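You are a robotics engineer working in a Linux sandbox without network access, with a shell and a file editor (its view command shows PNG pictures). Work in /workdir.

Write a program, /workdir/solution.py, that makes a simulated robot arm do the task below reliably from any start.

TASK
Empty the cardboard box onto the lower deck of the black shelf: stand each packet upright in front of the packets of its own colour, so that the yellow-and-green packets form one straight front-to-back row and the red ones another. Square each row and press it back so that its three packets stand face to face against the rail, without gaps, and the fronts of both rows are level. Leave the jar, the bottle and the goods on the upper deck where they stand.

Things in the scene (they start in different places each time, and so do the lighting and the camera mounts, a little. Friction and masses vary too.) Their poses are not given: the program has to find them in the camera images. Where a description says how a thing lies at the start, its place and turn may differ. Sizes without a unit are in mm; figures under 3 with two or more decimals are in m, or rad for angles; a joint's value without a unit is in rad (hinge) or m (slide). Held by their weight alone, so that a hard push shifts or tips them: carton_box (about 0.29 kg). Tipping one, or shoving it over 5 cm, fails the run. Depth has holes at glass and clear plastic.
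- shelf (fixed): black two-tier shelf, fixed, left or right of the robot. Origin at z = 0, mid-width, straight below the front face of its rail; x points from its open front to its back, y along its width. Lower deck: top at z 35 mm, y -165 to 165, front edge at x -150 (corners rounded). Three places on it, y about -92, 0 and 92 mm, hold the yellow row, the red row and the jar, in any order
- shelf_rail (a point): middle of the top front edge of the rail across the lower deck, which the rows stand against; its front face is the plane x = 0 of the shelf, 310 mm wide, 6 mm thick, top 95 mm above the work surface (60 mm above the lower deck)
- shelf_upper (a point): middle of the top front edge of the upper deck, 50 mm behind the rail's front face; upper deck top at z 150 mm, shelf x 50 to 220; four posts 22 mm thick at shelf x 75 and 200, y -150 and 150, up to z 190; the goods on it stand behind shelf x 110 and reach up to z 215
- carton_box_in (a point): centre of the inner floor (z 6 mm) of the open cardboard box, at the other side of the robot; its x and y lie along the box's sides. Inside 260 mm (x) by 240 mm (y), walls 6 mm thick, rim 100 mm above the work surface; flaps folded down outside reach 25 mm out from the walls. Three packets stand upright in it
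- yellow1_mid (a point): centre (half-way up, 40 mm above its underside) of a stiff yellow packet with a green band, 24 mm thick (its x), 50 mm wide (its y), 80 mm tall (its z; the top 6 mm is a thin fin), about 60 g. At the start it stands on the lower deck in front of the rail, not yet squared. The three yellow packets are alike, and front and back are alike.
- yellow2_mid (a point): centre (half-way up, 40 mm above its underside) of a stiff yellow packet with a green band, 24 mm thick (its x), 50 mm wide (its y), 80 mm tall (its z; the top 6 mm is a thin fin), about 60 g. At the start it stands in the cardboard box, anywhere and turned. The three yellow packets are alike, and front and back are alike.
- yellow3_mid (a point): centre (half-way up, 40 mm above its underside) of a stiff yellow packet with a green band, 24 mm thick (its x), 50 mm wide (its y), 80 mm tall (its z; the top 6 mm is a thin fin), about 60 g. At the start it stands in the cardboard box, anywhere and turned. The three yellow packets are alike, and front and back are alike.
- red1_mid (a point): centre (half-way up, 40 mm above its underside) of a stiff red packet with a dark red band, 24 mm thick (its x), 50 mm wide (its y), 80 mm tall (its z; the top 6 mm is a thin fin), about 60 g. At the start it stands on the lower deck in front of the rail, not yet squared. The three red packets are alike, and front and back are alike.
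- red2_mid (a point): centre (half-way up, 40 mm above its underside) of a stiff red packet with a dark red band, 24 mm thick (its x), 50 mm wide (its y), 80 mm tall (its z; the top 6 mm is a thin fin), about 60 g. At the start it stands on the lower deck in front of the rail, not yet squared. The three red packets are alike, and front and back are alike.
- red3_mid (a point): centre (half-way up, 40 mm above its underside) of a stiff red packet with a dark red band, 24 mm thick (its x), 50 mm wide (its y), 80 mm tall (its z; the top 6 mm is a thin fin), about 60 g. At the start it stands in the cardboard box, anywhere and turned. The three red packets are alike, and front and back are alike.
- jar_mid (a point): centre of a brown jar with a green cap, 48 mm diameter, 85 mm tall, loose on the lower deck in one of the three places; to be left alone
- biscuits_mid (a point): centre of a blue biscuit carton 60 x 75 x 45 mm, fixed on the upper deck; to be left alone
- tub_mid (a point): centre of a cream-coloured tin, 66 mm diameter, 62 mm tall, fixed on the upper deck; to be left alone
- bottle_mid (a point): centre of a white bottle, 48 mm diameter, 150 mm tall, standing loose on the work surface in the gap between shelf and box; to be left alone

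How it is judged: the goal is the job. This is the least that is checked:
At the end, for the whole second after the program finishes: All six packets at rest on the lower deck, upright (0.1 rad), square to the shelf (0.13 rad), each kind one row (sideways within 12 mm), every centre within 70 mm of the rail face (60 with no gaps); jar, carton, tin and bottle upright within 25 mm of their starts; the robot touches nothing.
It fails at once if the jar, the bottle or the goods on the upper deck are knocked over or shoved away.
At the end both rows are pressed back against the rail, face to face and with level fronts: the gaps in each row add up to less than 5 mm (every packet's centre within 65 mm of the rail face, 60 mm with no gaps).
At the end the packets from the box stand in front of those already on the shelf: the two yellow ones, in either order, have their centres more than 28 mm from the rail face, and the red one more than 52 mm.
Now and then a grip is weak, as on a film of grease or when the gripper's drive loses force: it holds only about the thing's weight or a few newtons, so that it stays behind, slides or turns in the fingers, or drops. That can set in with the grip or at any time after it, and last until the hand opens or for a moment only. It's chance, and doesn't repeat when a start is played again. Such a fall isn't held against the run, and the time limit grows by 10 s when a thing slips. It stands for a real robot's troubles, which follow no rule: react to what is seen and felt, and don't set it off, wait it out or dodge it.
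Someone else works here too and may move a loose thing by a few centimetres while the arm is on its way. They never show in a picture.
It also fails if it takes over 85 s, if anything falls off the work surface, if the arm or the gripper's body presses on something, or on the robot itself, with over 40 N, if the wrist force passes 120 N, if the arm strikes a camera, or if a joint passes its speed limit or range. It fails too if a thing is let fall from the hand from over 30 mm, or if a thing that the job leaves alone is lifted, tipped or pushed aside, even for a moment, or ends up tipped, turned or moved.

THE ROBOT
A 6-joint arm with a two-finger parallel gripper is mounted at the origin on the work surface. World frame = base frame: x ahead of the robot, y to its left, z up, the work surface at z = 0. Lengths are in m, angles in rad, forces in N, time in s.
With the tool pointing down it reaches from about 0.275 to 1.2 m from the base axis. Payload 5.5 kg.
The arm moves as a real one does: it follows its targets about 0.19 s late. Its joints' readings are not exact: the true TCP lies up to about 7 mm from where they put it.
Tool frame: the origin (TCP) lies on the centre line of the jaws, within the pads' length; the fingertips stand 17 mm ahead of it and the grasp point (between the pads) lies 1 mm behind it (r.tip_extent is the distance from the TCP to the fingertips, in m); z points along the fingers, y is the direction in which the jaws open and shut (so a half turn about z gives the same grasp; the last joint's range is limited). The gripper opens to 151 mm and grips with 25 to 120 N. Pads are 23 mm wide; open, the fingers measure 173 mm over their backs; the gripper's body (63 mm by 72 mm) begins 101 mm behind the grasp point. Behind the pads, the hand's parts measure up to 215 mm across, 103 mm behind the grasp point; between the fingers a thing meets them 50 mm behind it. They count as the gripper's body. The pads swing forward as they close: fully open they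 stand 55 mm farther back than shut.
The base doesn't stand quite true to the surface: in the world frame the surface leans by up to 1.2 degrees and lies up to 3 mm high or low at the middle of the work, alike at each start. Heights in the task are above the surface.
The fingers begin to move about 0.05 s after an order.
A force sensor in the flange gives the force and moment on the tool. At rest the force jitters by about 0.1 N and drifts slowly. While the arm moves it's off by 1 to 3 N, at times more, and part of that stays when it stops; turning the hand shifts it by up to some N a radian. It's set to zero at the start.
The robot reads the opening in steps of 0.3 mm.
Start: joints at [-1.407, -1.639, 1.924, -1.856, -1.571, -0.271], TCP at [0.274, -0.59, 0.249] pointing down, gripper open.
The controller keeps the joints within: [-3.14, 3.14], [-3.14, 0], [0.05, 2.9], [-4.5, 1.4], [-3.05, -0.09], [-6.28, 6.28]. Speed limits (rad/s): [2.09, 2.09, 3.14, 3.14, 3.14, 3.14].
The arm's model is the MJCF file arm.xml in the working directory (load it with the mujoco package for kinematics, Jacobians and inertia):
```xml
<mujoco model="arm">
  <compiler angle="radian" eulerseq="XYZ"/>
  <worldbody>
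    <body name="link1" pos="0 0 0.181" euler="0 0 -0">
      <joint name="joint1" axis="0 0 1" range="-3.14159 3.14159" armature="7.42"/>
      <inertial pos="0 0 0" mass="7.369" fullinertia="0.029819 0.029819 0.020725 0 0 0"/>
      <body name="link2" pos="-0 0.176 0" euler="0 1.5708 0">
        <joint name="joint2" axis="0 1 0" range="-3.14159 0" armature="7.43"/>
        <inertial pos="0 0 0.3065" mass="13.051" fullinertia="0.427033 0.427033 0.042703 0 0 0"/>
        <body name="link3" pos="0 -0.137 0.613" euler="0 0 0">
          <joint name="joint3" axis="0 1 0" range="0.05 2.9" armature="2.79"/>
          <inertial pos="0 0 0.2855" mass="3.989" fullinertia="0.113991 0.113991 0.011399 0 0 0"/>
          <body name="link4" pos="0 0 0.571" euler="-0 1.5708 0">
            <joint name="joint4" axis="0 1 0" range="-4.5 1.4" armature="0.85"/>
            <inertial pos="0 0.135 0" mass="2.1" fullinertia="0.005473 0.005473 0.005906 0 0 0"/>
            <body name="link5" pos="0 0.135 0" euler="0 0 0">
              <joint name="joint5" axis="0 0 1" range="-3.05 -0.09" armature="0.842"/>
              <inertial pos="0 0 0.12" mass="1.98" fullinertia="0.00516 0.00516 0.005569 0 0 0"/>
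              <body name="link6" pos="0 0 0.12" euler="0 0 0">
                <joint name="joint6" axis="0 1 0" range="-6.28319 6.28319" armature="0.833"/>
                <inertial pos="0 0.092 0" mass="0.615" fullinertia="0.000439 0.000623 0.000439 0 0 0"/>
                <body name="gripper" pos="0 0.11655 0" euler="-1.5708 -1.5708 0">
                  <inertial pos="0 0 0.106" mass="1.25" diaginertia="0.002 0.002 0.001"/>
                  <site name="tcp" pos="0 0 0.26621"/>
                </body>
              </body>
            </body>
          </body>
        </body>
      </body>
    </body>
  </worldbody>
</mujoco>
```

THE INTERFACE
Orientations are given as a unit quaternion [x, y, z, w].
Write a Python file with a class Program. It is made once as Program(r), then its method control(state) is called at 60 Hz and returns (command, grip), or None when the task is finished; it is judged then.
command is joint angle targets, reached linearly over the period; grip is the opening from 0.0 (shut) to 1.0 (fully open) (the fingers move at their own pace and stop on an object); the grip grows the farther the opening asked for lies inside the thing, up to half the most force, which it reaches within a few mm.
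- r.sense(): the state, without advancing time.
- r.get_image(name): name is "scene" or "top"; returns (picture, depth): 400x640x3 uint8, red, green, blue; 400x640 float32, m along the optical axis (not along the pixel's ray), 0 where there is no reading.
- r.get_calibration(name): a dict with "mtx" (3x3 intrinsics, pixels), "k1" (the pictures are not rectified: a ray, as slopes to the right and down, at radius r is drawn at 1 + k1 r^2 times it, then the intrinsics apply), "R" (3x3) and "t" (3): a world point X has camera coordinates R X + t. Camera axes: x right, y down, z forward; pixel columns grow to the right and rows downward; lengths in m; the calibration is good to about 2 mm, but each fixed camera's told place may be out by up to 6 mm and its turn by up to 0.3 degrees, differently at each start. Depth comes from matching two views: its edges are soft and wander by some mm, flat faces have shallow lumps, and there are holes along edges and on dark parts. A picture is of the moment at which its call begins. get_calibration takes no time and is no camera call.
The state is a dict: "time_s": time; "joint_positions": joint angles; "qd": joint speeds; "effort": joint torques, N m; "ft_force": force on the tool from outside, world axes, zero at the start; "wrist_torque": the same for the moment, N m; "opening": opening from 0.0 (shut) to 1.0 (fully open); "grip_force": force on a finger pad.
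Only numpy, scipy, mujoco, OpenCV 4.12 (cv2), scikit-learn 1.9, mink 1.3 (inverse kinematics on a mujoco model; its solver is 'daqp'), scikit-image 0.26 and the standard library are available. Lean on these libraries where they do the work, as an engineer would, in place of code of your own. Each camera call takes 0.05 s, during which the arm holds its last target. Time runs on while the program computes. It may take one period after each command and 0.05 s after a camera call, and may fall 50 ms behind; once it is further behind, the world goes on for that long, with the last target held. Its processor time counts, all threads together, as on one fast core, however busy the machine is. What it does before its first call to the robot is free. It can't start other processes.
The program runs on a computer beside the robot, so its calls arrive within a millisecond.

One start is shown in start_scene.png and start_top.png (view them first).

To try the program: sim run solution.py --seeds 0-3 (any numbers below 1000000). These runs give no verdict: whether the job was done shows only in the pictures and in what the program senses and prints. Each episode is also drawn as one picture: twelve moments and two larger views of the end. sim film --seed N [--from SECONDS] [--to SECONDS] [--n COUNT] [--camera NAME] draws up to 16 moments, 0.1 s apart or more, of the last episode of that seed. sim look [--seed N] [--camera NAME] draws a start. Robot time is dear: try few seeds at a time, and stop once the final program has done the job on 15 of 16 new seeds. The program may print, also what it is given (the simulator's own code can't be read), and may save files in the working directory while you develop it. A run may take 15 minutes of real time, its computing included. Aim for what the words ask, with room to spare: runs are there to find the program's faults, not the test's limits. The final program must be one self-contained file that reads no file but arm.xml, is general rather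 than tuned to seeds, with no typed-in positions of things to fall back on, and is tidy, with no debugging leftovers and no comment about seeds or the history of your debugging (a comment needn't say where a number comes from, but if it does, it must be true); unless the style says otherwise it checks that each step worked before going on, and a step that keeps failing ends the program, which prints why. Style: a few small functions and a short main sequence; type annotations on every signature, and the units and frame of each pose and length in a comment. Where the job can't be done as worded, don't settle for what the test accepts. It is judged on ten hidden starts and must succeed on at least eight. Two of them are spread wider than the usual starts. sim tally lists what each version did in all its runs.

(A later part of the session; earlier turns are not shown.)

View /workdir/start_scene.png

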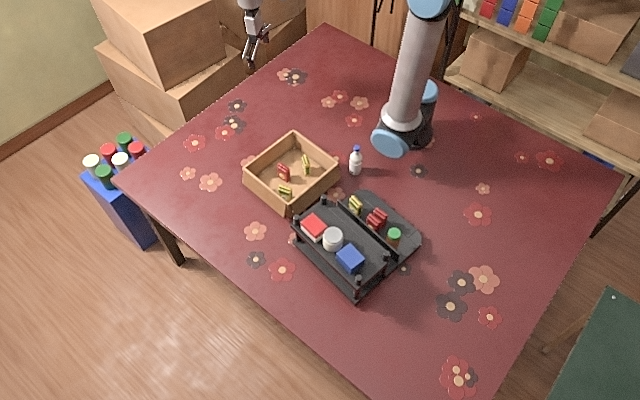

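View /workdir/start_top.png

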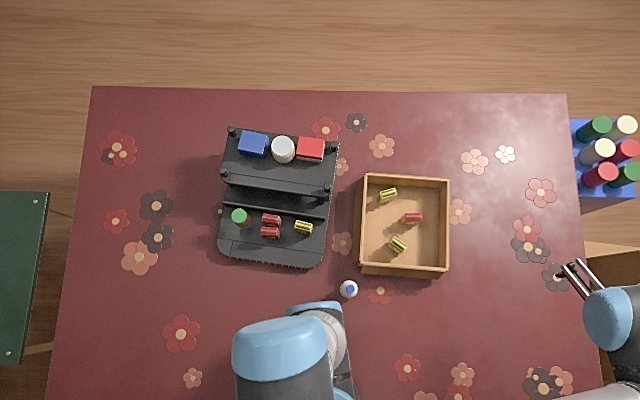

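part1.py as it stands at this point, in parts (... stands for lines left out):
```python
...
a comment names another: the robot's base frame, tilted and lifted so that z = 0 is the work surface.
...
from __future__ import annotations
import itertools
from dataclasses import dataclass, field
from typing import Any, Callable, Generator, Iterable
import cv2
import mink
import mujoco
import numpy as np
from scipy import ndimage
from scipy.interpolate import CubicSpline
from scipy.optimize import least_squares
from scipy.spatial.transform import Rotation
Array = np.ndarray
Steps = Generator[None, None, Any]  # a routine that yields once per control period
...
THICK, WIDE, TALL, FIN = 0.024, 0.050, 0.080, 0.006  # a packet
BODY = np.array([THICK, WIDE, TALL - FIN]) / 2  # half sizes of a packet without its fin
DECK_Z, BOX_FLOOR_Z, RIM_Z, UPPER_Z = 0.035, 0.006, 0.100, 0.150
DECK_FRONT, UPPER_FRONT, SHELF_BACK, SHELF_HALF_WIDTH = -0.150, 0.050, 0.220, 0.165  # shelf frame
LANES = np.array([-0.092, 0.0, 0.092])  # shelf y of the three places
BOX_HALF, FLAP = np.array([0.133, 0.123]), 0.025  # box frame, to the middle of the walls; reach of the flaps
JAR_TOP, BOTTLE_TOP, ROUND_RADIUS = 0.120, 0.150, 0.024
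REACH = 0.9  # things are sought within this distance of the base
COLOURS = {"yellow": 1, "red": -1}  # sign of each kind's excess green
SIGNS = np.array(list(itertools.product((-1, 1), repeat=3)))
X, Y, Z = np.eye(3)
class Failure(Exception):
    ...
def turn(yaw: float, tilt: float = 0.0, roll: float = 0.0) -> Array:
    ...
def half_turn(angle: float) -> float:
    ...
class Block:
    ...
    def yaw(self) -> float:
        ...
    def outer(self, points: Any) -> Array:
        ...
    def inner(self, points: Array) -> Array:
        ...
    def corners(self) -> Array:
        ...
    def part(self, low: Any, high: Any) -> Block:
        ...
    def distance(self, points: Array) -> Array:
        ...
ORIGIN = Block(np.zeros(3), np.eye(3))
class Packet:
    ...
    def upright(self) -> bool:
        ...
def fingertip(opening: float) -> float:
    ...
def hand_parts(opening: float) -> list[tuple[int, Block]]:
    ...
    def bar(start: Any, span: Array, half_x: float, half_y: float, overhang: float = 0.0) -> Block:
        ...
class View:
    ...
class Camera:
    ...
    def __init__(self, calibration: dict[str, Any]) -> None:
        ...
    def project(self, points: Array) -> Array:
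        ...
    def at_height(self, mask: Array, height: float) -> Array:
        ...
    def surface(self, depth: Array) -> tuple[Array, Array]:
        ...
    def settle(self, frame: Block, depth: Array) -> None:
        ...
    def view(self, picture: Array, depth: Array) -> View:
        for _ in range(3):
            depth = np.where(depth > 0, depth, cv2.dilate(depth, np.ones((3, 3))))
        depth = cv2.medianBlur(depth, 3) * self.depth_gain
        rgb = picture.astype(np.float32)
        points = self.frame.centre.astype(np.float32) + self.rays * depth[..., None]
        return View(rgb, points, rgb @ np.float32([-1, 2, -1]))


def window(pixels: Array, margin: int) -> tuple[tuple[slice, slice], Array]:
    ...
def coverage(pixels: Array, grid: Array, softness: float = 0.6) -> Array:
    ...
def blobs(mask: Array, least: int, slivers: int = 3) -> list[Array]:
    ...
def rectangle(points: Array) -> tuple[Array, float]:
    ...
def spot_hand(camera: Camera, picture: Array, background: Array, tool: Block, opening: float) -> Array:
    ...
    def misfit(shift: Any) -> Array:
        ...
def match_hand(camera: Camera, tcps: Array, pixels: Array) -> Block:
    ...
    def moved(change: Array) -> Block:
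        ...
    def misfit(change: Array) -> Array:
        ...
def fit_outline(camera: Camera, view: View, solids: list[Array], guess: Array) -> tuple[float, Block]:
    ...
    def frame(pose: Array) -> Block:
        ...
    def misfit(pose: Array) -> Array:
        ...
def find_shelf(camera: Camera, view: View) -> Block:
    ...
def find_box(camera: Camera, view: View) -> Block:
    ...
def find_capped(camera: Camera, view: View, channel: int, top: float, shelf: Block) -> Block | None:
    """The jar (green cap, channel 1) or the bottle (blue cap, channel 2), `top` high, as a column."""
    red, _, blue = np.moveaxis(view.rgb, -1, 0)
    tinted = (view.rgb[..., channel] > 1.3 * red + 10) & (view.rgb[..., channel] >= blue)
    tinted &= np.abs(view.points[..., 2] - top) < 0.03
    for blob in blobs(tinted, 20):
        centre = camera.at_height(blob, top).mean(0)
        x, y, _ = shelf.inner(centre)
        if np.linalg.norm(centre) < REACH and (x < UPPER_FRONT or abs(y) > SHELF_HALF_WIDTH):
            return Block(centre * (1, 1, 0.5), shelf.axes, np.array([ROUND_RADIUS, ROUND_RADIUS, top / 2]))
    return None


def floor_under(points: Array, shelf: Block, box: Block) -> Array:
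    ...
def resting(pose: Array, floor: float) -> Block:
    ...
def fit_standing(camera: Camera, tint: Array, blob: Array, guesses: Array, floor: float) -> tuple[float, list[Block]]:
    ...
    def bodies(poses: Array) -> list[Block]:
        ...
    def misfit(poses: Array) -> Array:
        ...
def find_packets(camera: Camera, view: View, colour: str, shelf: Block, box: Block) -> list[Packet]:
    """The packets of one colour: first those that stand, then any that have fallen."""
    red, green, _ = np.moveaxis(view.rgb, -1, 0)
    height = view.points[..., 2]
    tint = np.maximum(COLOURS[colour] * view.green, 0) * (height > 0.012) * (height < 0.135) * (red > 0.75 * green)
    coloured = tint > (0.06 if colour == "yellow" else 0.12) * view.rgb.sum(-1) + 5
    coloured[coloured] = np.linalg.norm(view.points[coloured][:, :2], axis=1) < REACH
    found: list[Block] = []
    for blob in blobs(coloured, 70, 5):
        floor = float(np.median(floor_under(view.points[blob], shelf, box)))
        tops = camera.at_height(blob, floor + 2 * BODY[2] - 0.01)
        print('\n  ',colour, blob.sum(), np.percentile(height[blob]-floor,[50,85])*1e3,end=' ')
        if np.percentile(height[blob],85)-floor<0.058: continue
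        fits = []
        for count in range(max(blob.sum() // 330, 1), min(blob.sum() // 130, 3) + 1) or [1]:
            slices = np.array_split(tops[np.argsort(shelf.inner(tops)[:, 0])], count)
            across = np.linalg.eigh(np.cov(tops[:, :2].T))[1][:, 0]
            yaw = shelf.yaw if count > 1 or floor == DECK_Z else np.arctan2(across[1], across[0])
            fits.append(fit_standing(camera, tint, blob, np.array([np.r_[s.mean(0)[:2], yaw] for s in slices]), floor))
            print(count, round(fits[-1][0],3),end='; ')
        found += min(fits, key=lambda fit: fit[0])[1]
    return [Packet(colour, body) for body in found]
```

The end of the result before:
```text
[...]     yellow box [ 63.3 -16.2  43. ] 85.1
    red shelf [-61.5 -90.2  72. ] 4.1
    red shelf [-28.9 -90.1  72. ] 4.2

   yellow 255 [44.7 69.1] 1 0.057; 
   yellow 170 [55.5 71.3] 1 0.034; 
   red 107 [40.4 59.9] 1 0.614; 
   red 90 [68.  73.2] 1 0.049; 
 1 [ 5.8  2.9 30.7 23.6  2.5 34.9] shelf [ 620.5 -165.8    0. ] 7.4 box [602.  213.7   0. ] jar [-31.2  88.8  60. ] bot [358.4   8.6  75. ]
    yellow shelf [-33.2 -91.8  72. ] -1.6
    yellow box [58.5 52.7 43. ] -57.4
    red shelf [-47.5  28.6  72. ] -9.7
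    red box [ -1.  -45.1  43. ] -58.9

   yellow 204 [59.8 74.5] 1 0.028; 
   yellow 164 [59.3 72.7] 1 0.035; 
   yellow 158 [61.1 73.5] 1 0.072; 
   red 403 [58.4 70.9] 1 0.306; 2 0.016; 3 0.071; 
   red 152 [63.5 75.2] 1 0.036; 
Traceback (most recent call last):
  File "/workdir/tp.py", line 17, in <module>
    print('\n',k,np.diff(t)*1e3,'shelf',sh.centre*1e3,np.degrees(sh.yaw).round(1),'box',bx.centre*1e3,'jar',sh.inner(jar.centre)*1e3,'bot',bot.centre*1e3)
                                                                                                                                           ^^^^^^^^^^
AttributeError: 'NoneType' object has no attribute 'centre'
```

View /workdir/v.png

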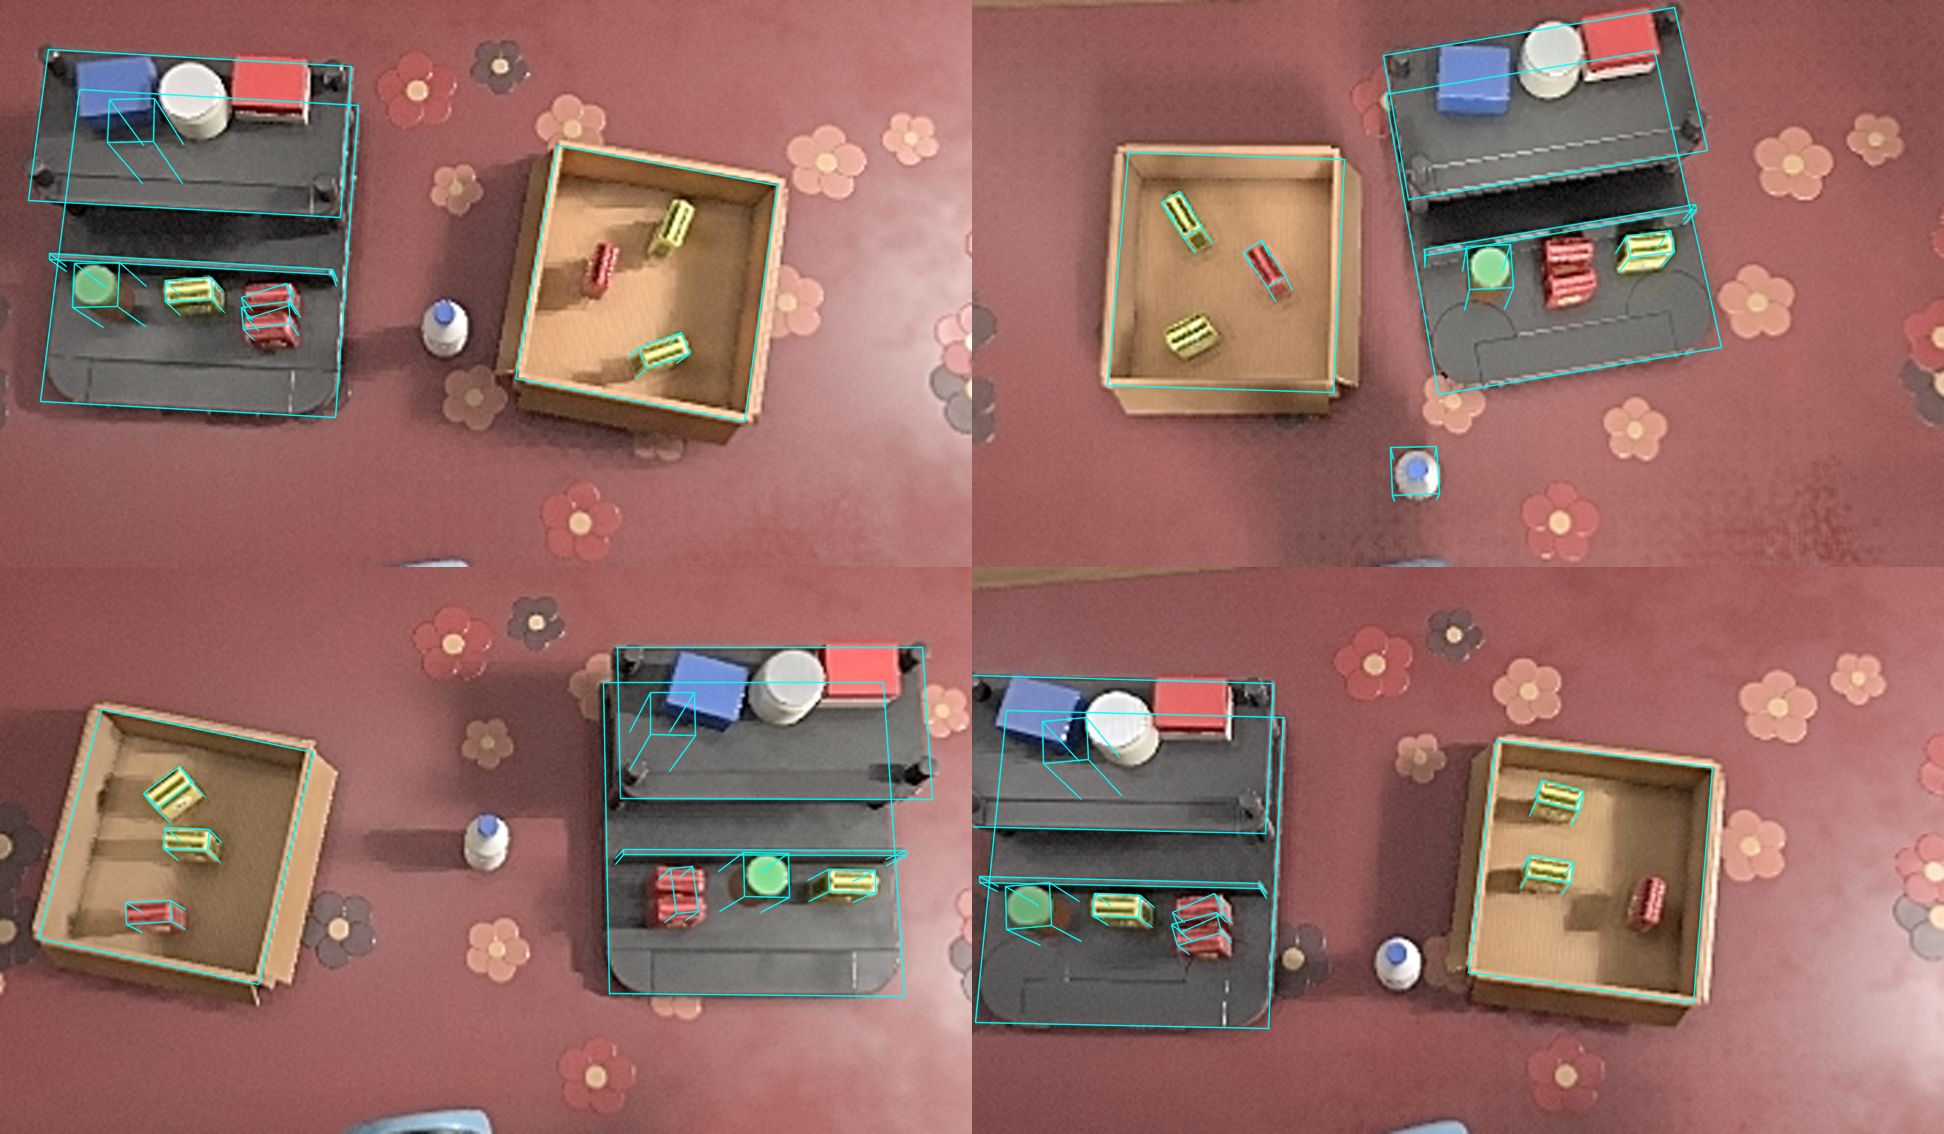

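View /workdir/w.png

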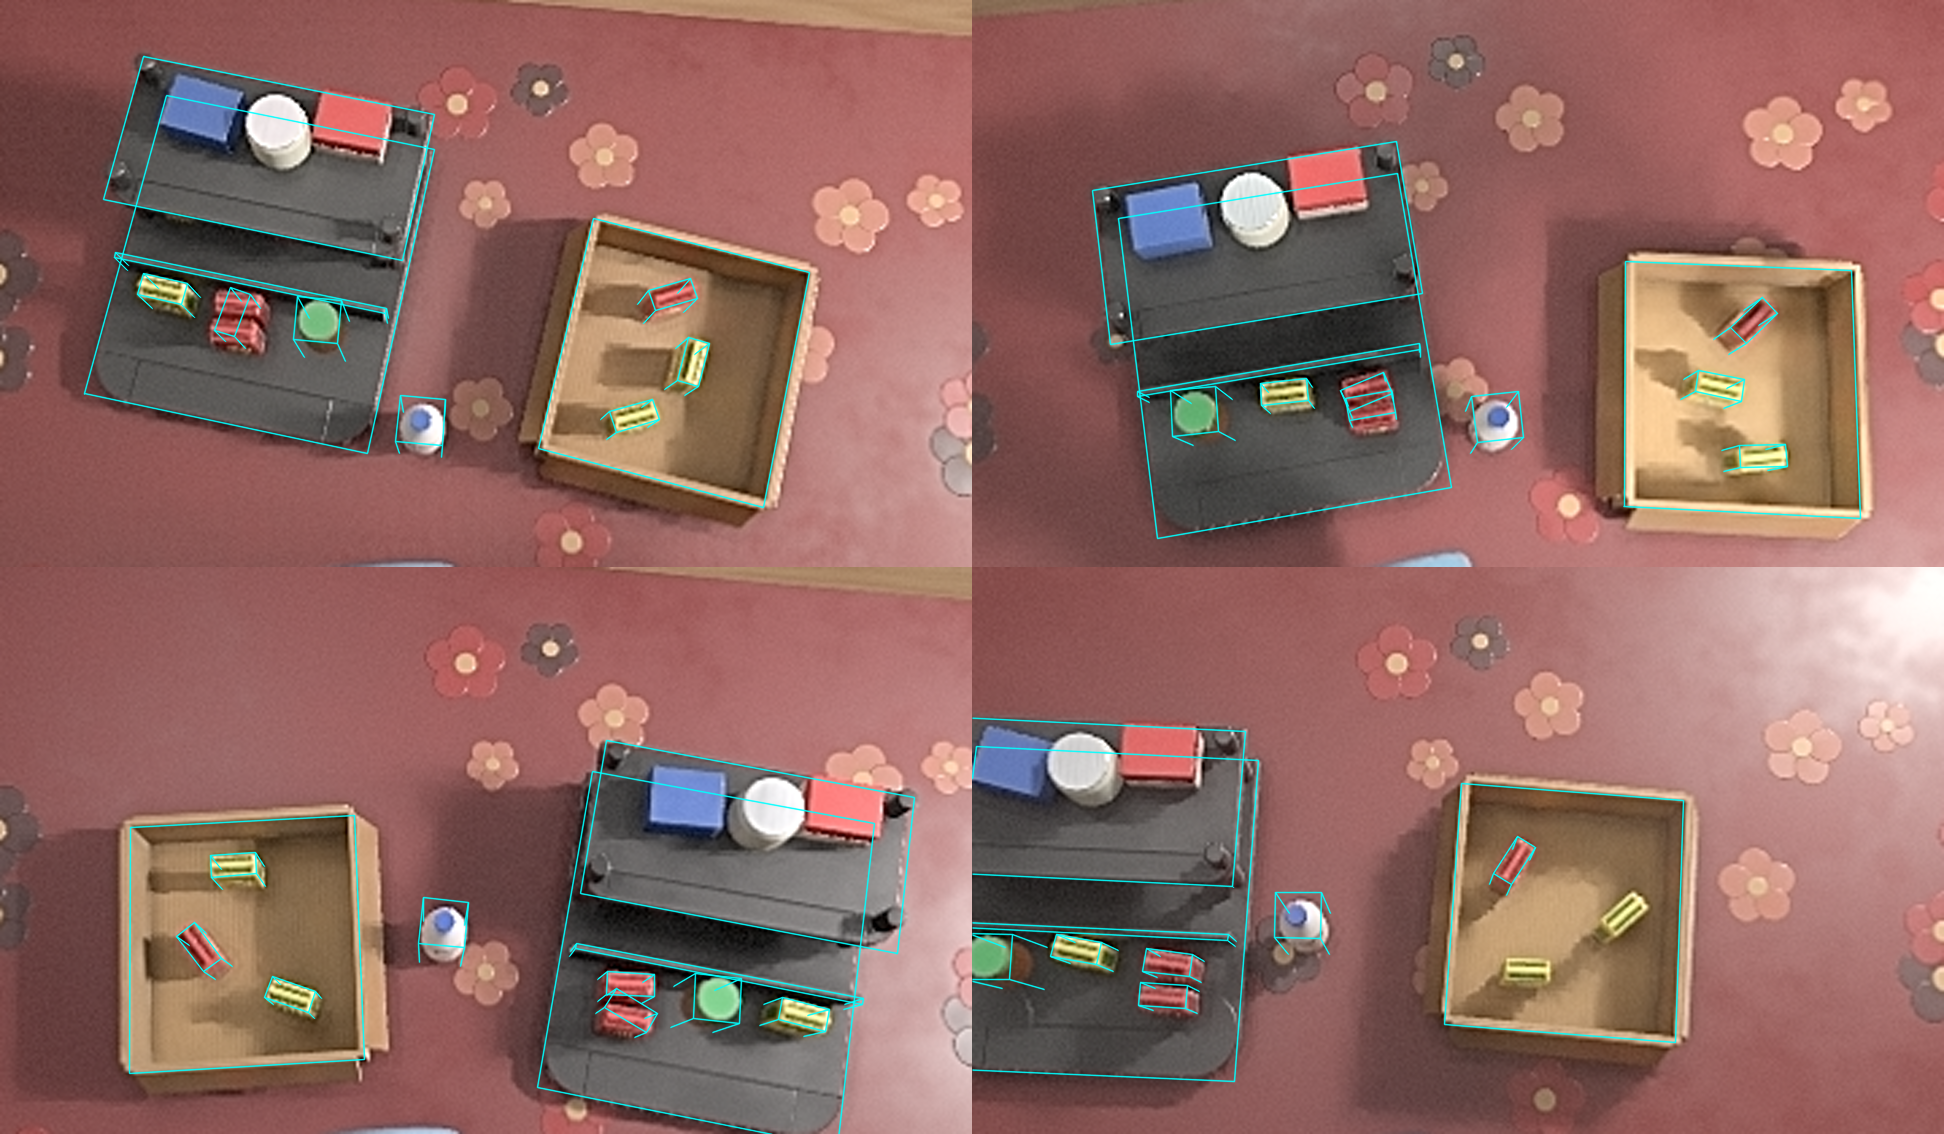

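```bash
cd /workdir; cat > tm.py <<'E'
import pickle
from part1 import *
T=[]
for k in (0,1,2,7):
    d=pickle.load(open(f'data/g{k}.pkl','rb'));cam=Camera(d['top_cal']);pic,dp=d['top'][0]
    pl=cam.surface(dp)[0];S=Block(np.array([.55,0,0])-turn(0,-pl[0],pl[1])[:,0]*.55,turn(0,-pl[0],pl[1]))
    cam.settle(Block(S.inner(cam.frame.centre),S.axes.T@cam.frame.axes),dp)
    v=cam.view(pic,dp)
    cm=lambda a:cv2.applyColorMap(np.clip(a*255,0,255).astype('uint8'),cv2.COLORMAP_TURBO)
    h=cm(v.points[...,2]/.16);h[dp==0]=255
    g=cm(.5+v.green/v.rgb.sum(-1)/.6)
    T.append(np.hstack([cv2.resize(a[130:280,160:480],None,fx=3,fy=3,interpolation=0) for a in (h,g)]))
cv2.imwrite('v.png',np.vstack(T))
E
python tm.py
```

View /workdir/v.png

```text
/workdir/tm.py:11: RuntimeWarning: invalid value encountered in divide
  g=cm(.5+v.green/v.rgb.sum(-1)/.6)
/workdir/tm.py:9: RuntimeWarning: invalid value encountered in cast
  cm=lambda a:cv2.applyColorMap(np.clip(a*255,0,255).astype('uint8'),cv2.COLORMAP_TURBO)
```

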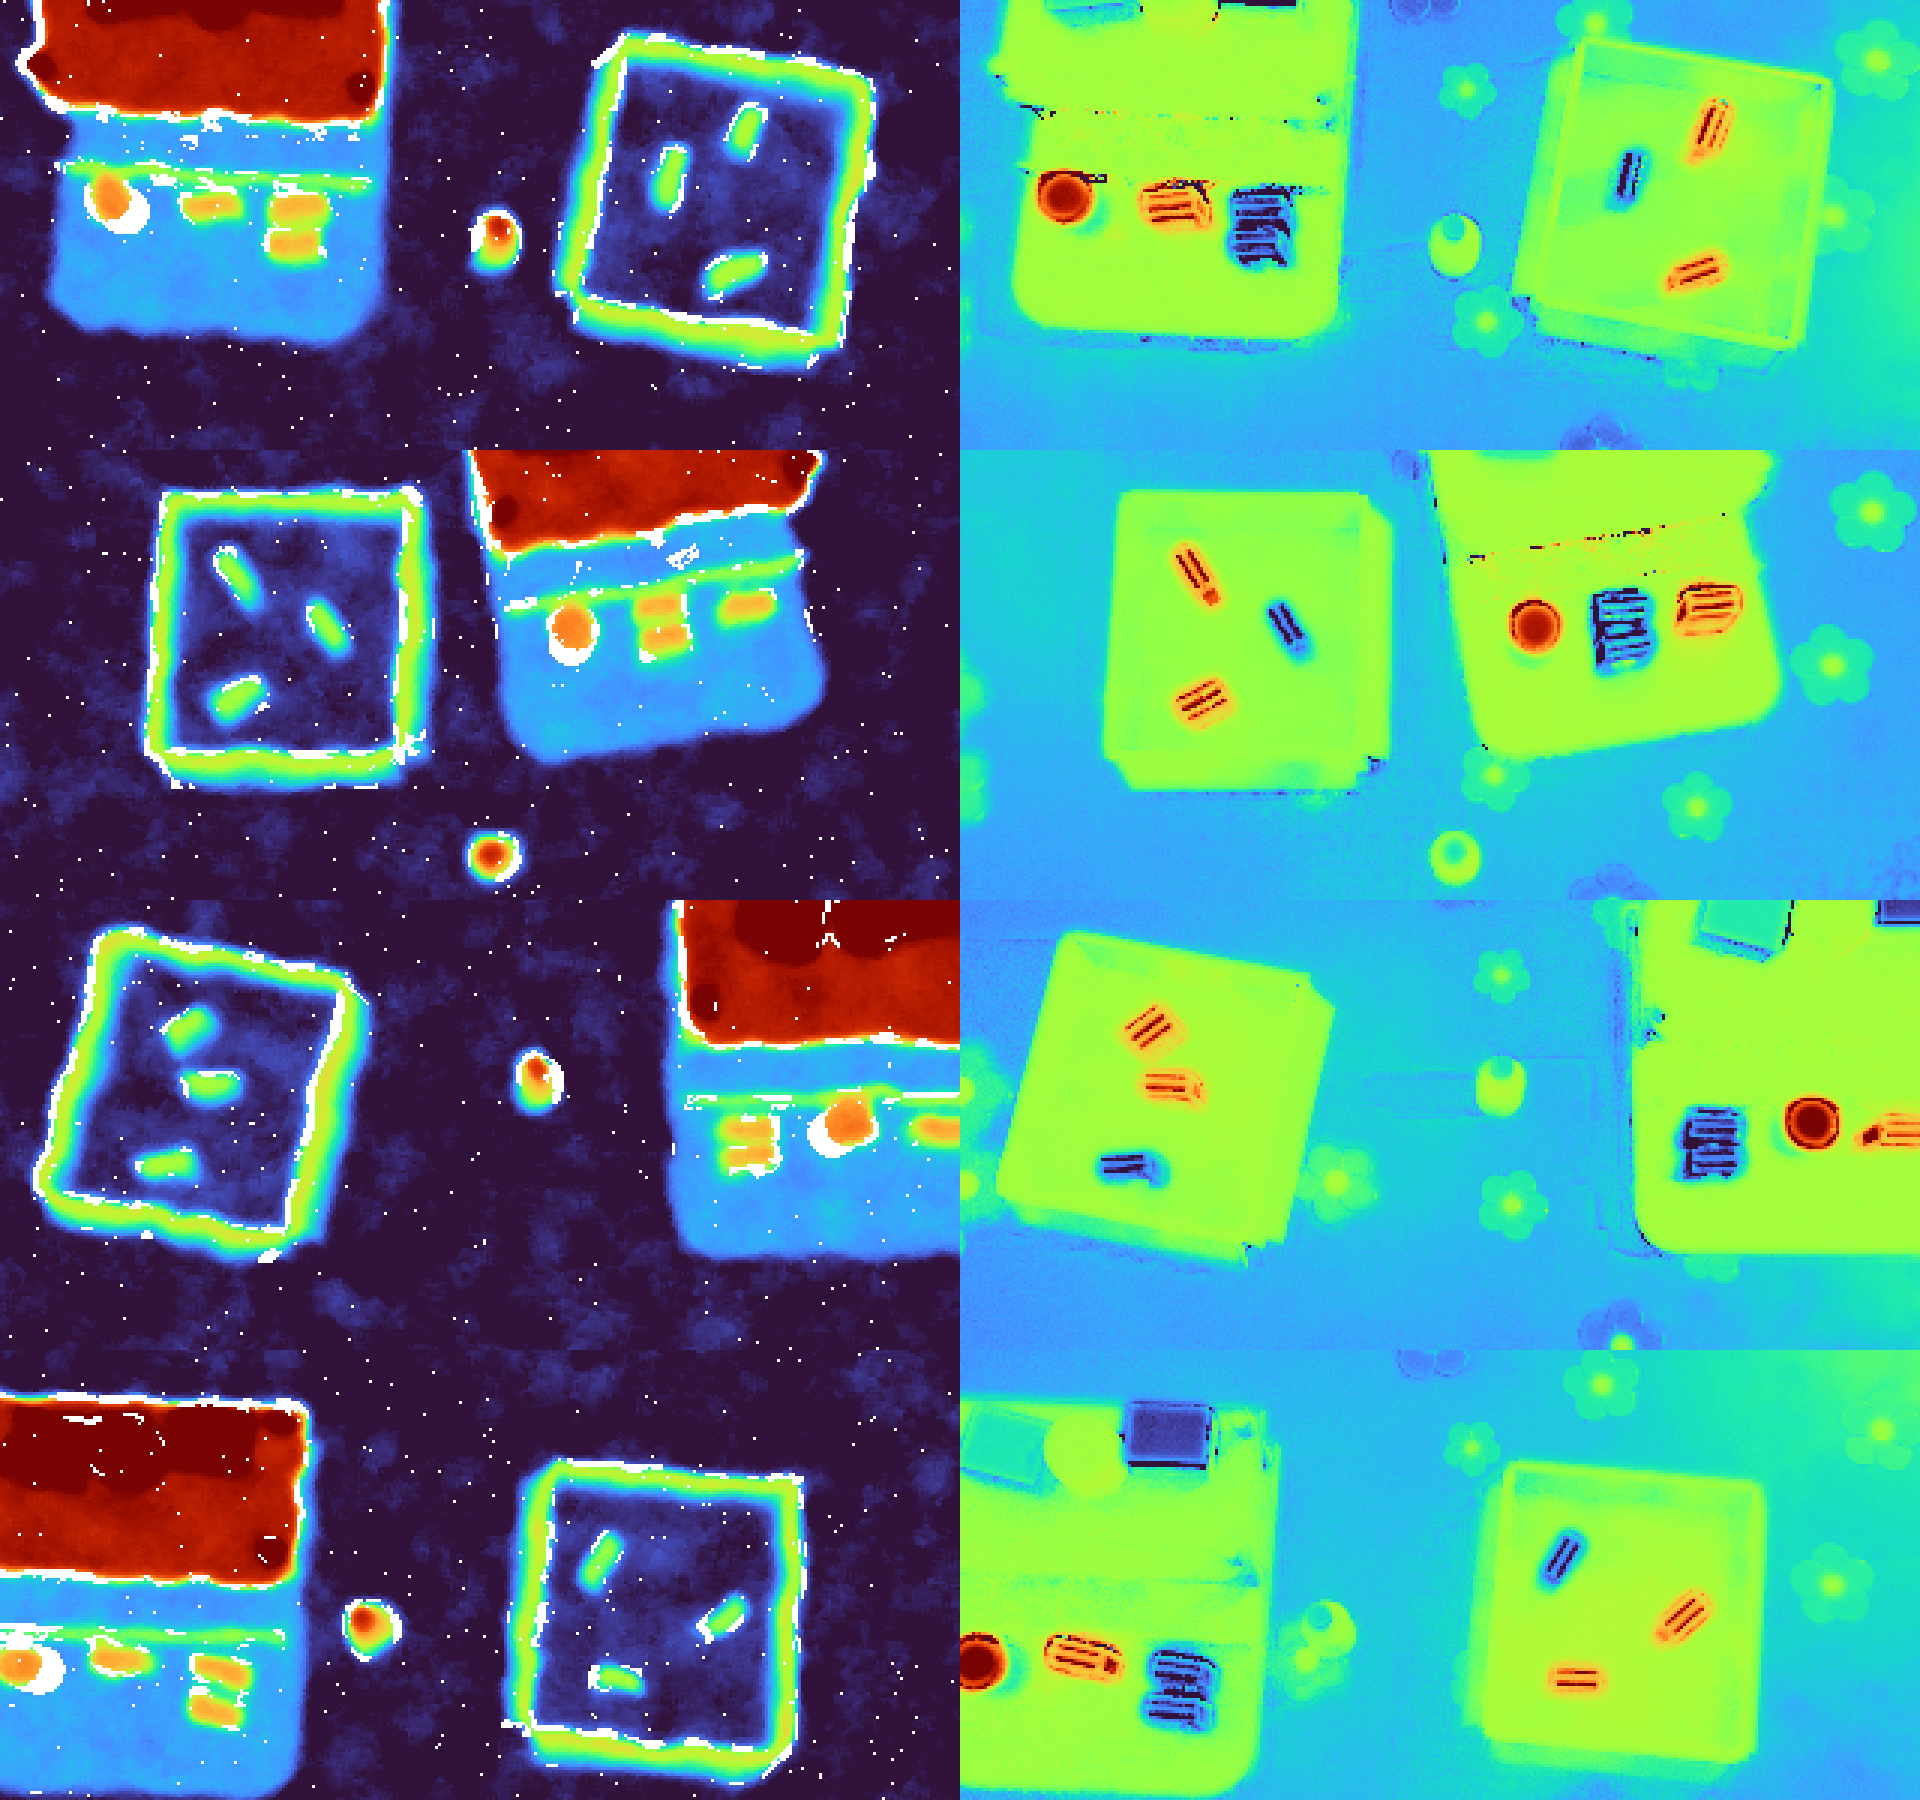

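```bash
cd /workdir; python - <<'E'
s=open('part1.py').read()
s=s.replace('''        rgb = picture.astype(np.float32)
''','''        rgb = cv2.GaussianBlur(picture.astype(np.float32), (0, 0), 1.0)
''').replace("rgb @ np.float32([-1, 2, -1])","picture @ np.float32([-1, 2, -1])")
s=s.replace('''    coloured = tint > (0.06 if colour == "yellow" else 0.12) * view.rgb.sum(-1) + 5''','''    coloured = cv2.blur(tint, (3, 3)) > (0.05 if colour == "yellow" else 0.11) * view.rgb.sum(-1) + 5''')
s=s.replace("> 1.3 * red + 10)","> 1.25 * red + 5)").replace("blobs(tinted, 20)","blobs(tinted, 12)")
open('part1.py','w').write(s)
E
OMP_NUM_THREADS=1 python tp.py
```

View /workdir/v.png

View /workdir/w.png

```text

   yellow 301 [41.7 68.4] 1 0.031; 2 0.152; 
   yellow 189 [54.3 73.4] 1 0.037; 
   yellow 185 [65.3 75.6] 1 0.02; 
   red 482 [58.1 71.1] 1 0.34; 2 0.019; 3 0.07; 
   red 127 [68.8 74.1] 1 0.047; 
 0 [  7.7   4.8  32.4  26.    2.8 107. ] shelf [596.6 260.8   0. ] -4.5 box [ 578.3 -247.7    0. ] jar [-29.3  92.4  60. ] bot [528.4 -16.9  75. ]
    yellow shelf [-28.3  -3.1  72. ] 6.2
    yellow box [ 65.2 -17.   43. ] 80.2
    yellow box [-81.3 -24.2  43. ] 30.8
    red shelf [-61.8 -90.5  72. ] 2.7
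    red shelf [-29.1 -90.6  72. ] 2.9
    red box [ 3.9 54.3 43. ] -89.6

   yellow 342 [34.3 67.5] 1 0.056; 2 0.084; 
   yellow 198 [58.2 72.3] 1 0.075; 
   yellow 197 [50.6 70.8] 1 0.032; 
   red 454 [55. 72.] 1 0.407; 2 0.048; 3 0.066; 
   red 138 [62.2 72.4] 1 0.035; 
 1 [ 5.8  3.9 28.5 23.4  2.7 96.6] shelf [ 620.7 -165.9    0. ] 7.4 box [602.3 213.9   0. ] jar [-28.7  89.8  60. ] bot [358.4   8.6  75. ]
    yellow shelf [-33.4 -91.9  72. ] -1.8
    yellow box [-75.8  40.7  43. ] 28.8
    yellow box [58.  52.3 43. ] -57.4
    red shelf [-59.7   0.1  72. ] 3.6
    red shelf [-22.5  -3.1  72. ] -4.1
    red box [ -0.2 -44.8  43. ] -56.4

   yellow 244 [54.4 73.6] 1 0.028; 
   yellow 215 [51.2 72.2] 1 0.055; 
   yellow 191 [56.3 72.3] 1 0.037; 
   red 446 [55.6 70.5] 1 0.306; 2 0.016; 3 0.07; 
   red 162 [62.2 75.2] 1 0.035; 
 2 [ 5.8  3.6 27.  19.8  3.4 82. ] shelf [ 554.2 -343.6    0. ] 1.0 box [560.9 311.1   0. ] jar [-24.8   5.4  60. ] bot [568.8 -33.8  75. ]
    yellow shelf [-30.9 -89.7  72. ] -1.5
    yellow box [56.2 24.2 43. ] 48.0
    yellow box [  2.6 -10.4  43. ] 8.8
    red shelf [-60.6  95.5  72. ] 1.8
    red shelf [-28.9  95.6  72. ] -3.0
    red box [-86.5  11.6  43. ] 14.3

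   yellow 257 [54.3 75.2] 1 0.025; 
   yellow 173 [55.9 72.1] 1 0.034; 
   yellow 162 [63.1 72.3] 1 0.028; 
   red 443 [57.  73.6] 1 0.376; 2 0.016; 3 0.062; 
   red 117 [60.9 69.7] 1 0.083; 
 3 [ 5.9  3.9 30.7 21.3  2.5 88.5] shelf [567.4 314.9   0. ] -6.6 box [ 545.  -216.6    0. ] jar [-27.6  92.4  60. ] bot [455.1  18.2  75. ]
    yellow shelf [-25.3  -1.1  72. ] -1.5
    yellow box [73.1 48.1 43. ] -6.1
    yellow box [-13.6  51.2  43. ] 0.7
    red shelf [-58.9 -92.7  72. ] 2.5
    red shelf [-24.9 -90.9  72. ] 6.3
    red box [-31.7 -65.9  43. ] 76.1

   yellow 273 [52.5 72.1] 1 0.038; 2 0.172; 
   yellow 191 [65.5 73.2] 1 0.029; 
   yellow 159 [65.5 73.7] 1 0.036; 
   red 478 [58.3 73.9] 1 0.297; 2 0.017; 3 0.076; 
   red 142 [58.7 71.5] 1 0.049; 
 4 [  5.7   4.   29.1  21.8   3.  103.9] shelf [551.  220.7   0. ] -7.0 box [ 515.8 -264.7    0. ] jar [-24.5 -87.   60. ] bot [410.9  16.3  75. ]
    yellow shelf [-25.4  89.4  72. ] -1.1
    yellow box [ -4.4 -15.6  43. ] 87.7
    yellow box [-79.8  34.2  43. ] 31.0
    red shelf [-53.5   2.7  72. ] 4.7
    red shelf [-22.8   4.7  72. ] 6.6
    red box [64.7 22.4 43. ] 30.7

   yellow 230 [55.2 72.4] 1 0.032; 
   yellow 218 [50.1 76.2] 1 0.041; 
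   yellow 214 [58.3 70.4] 1 0.028; 
   red 419 [60.4 74.2] 1 0.407; 2 0.018; 3 0.069; 
   red 108 [69.6 77.4] 1 0.045; 
 5 [ 5.9  4.  36.1 15.9  3.2 81.7] shelf [477.3 143.2   0. ] 3.8 box [ 417.7 -360.3    0. ] jar [-27.7  92.6  60. ] bot [400.8 -82.1  75. ]
    yellow shelf [-23.6  -2.8  72. ] -3.1
    yellow box [-78.3 -18.5  43. ] 3.6
    yellow box [-4.3 26.7 43. ] -9.4
    red shelf [-63.8 -91.7  72. ] 0.9
    red shelf [-31.7 -90.3  72. ] 2.8
    red box [ 69.6 -11.4  43. ] 45.7

   yellow 294 [42.9 66.8] 1 0.022; 2 0.182; 
   yellow 215 [58.3 71.4] 1 0.03; 
   yellow 200 [52.1 74.1] 1 0.036; 
   red 545 [45.9 71.5] 1 0.405; 2 0.022; 3 0.078; 
   red 148 [66.6 78.3] 1 0.033; 
 6 [  5.6   3.7  28.   18.5   2.9 122.7] shelf [ 461.4 -297.1    0. ] -4.9 box [456.4 219.4   0. ] jar [-25.9   3.4  60. ] bot [480.6   2.1  75. ]
    yellow shelf [-25.2 -90.8  72. ] -3.5
    yellow box [78.2  8.5 43. ] -0.8
    yellow box [-69.8 -48.6  43. ] -22.3
    red shelf [-62.7  89.6  72. ] 0.6
    red shelf [-27.3  93.2  72. ] 6.0
    red box [-11.5  48.6  43. ] -55.2

   yellow 300 [47.  71.4] 1 0.05; 2 0.157; 
   yellow 185 [42.9 68.4] 1 0.032; 
   yellow 150 [51.6 72.9] 1 0.084; 
   red 520 [49.4 72.4] 1 0.406; 2 0.039; 3 0.084; 
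   red 142 [61.4 69.4] 1 0.025; 
 7 [  5.6   4.1  26.9  20.8   2.7 113.9] shelf [478.9 340.6   0. ] -2.0 box [ 519.1 -189.3    0. ] jar [-33.1  91.8  60. ] bot [493.7 106.7  75. ]
    yellow shelf [-18.8   2.7  72. ] -7.4
    yellow box [ -4.2 -59.6  43. ] 44.2
    yellow box [-76.6  40.3  43. ] -5.4
    red shelf [-64.3 -93.8  72. ] -1.2
    red shelf [-28.3 -95.2  72. ] -2.2
    red box [44.3 64.8 43. ] 62.0
```

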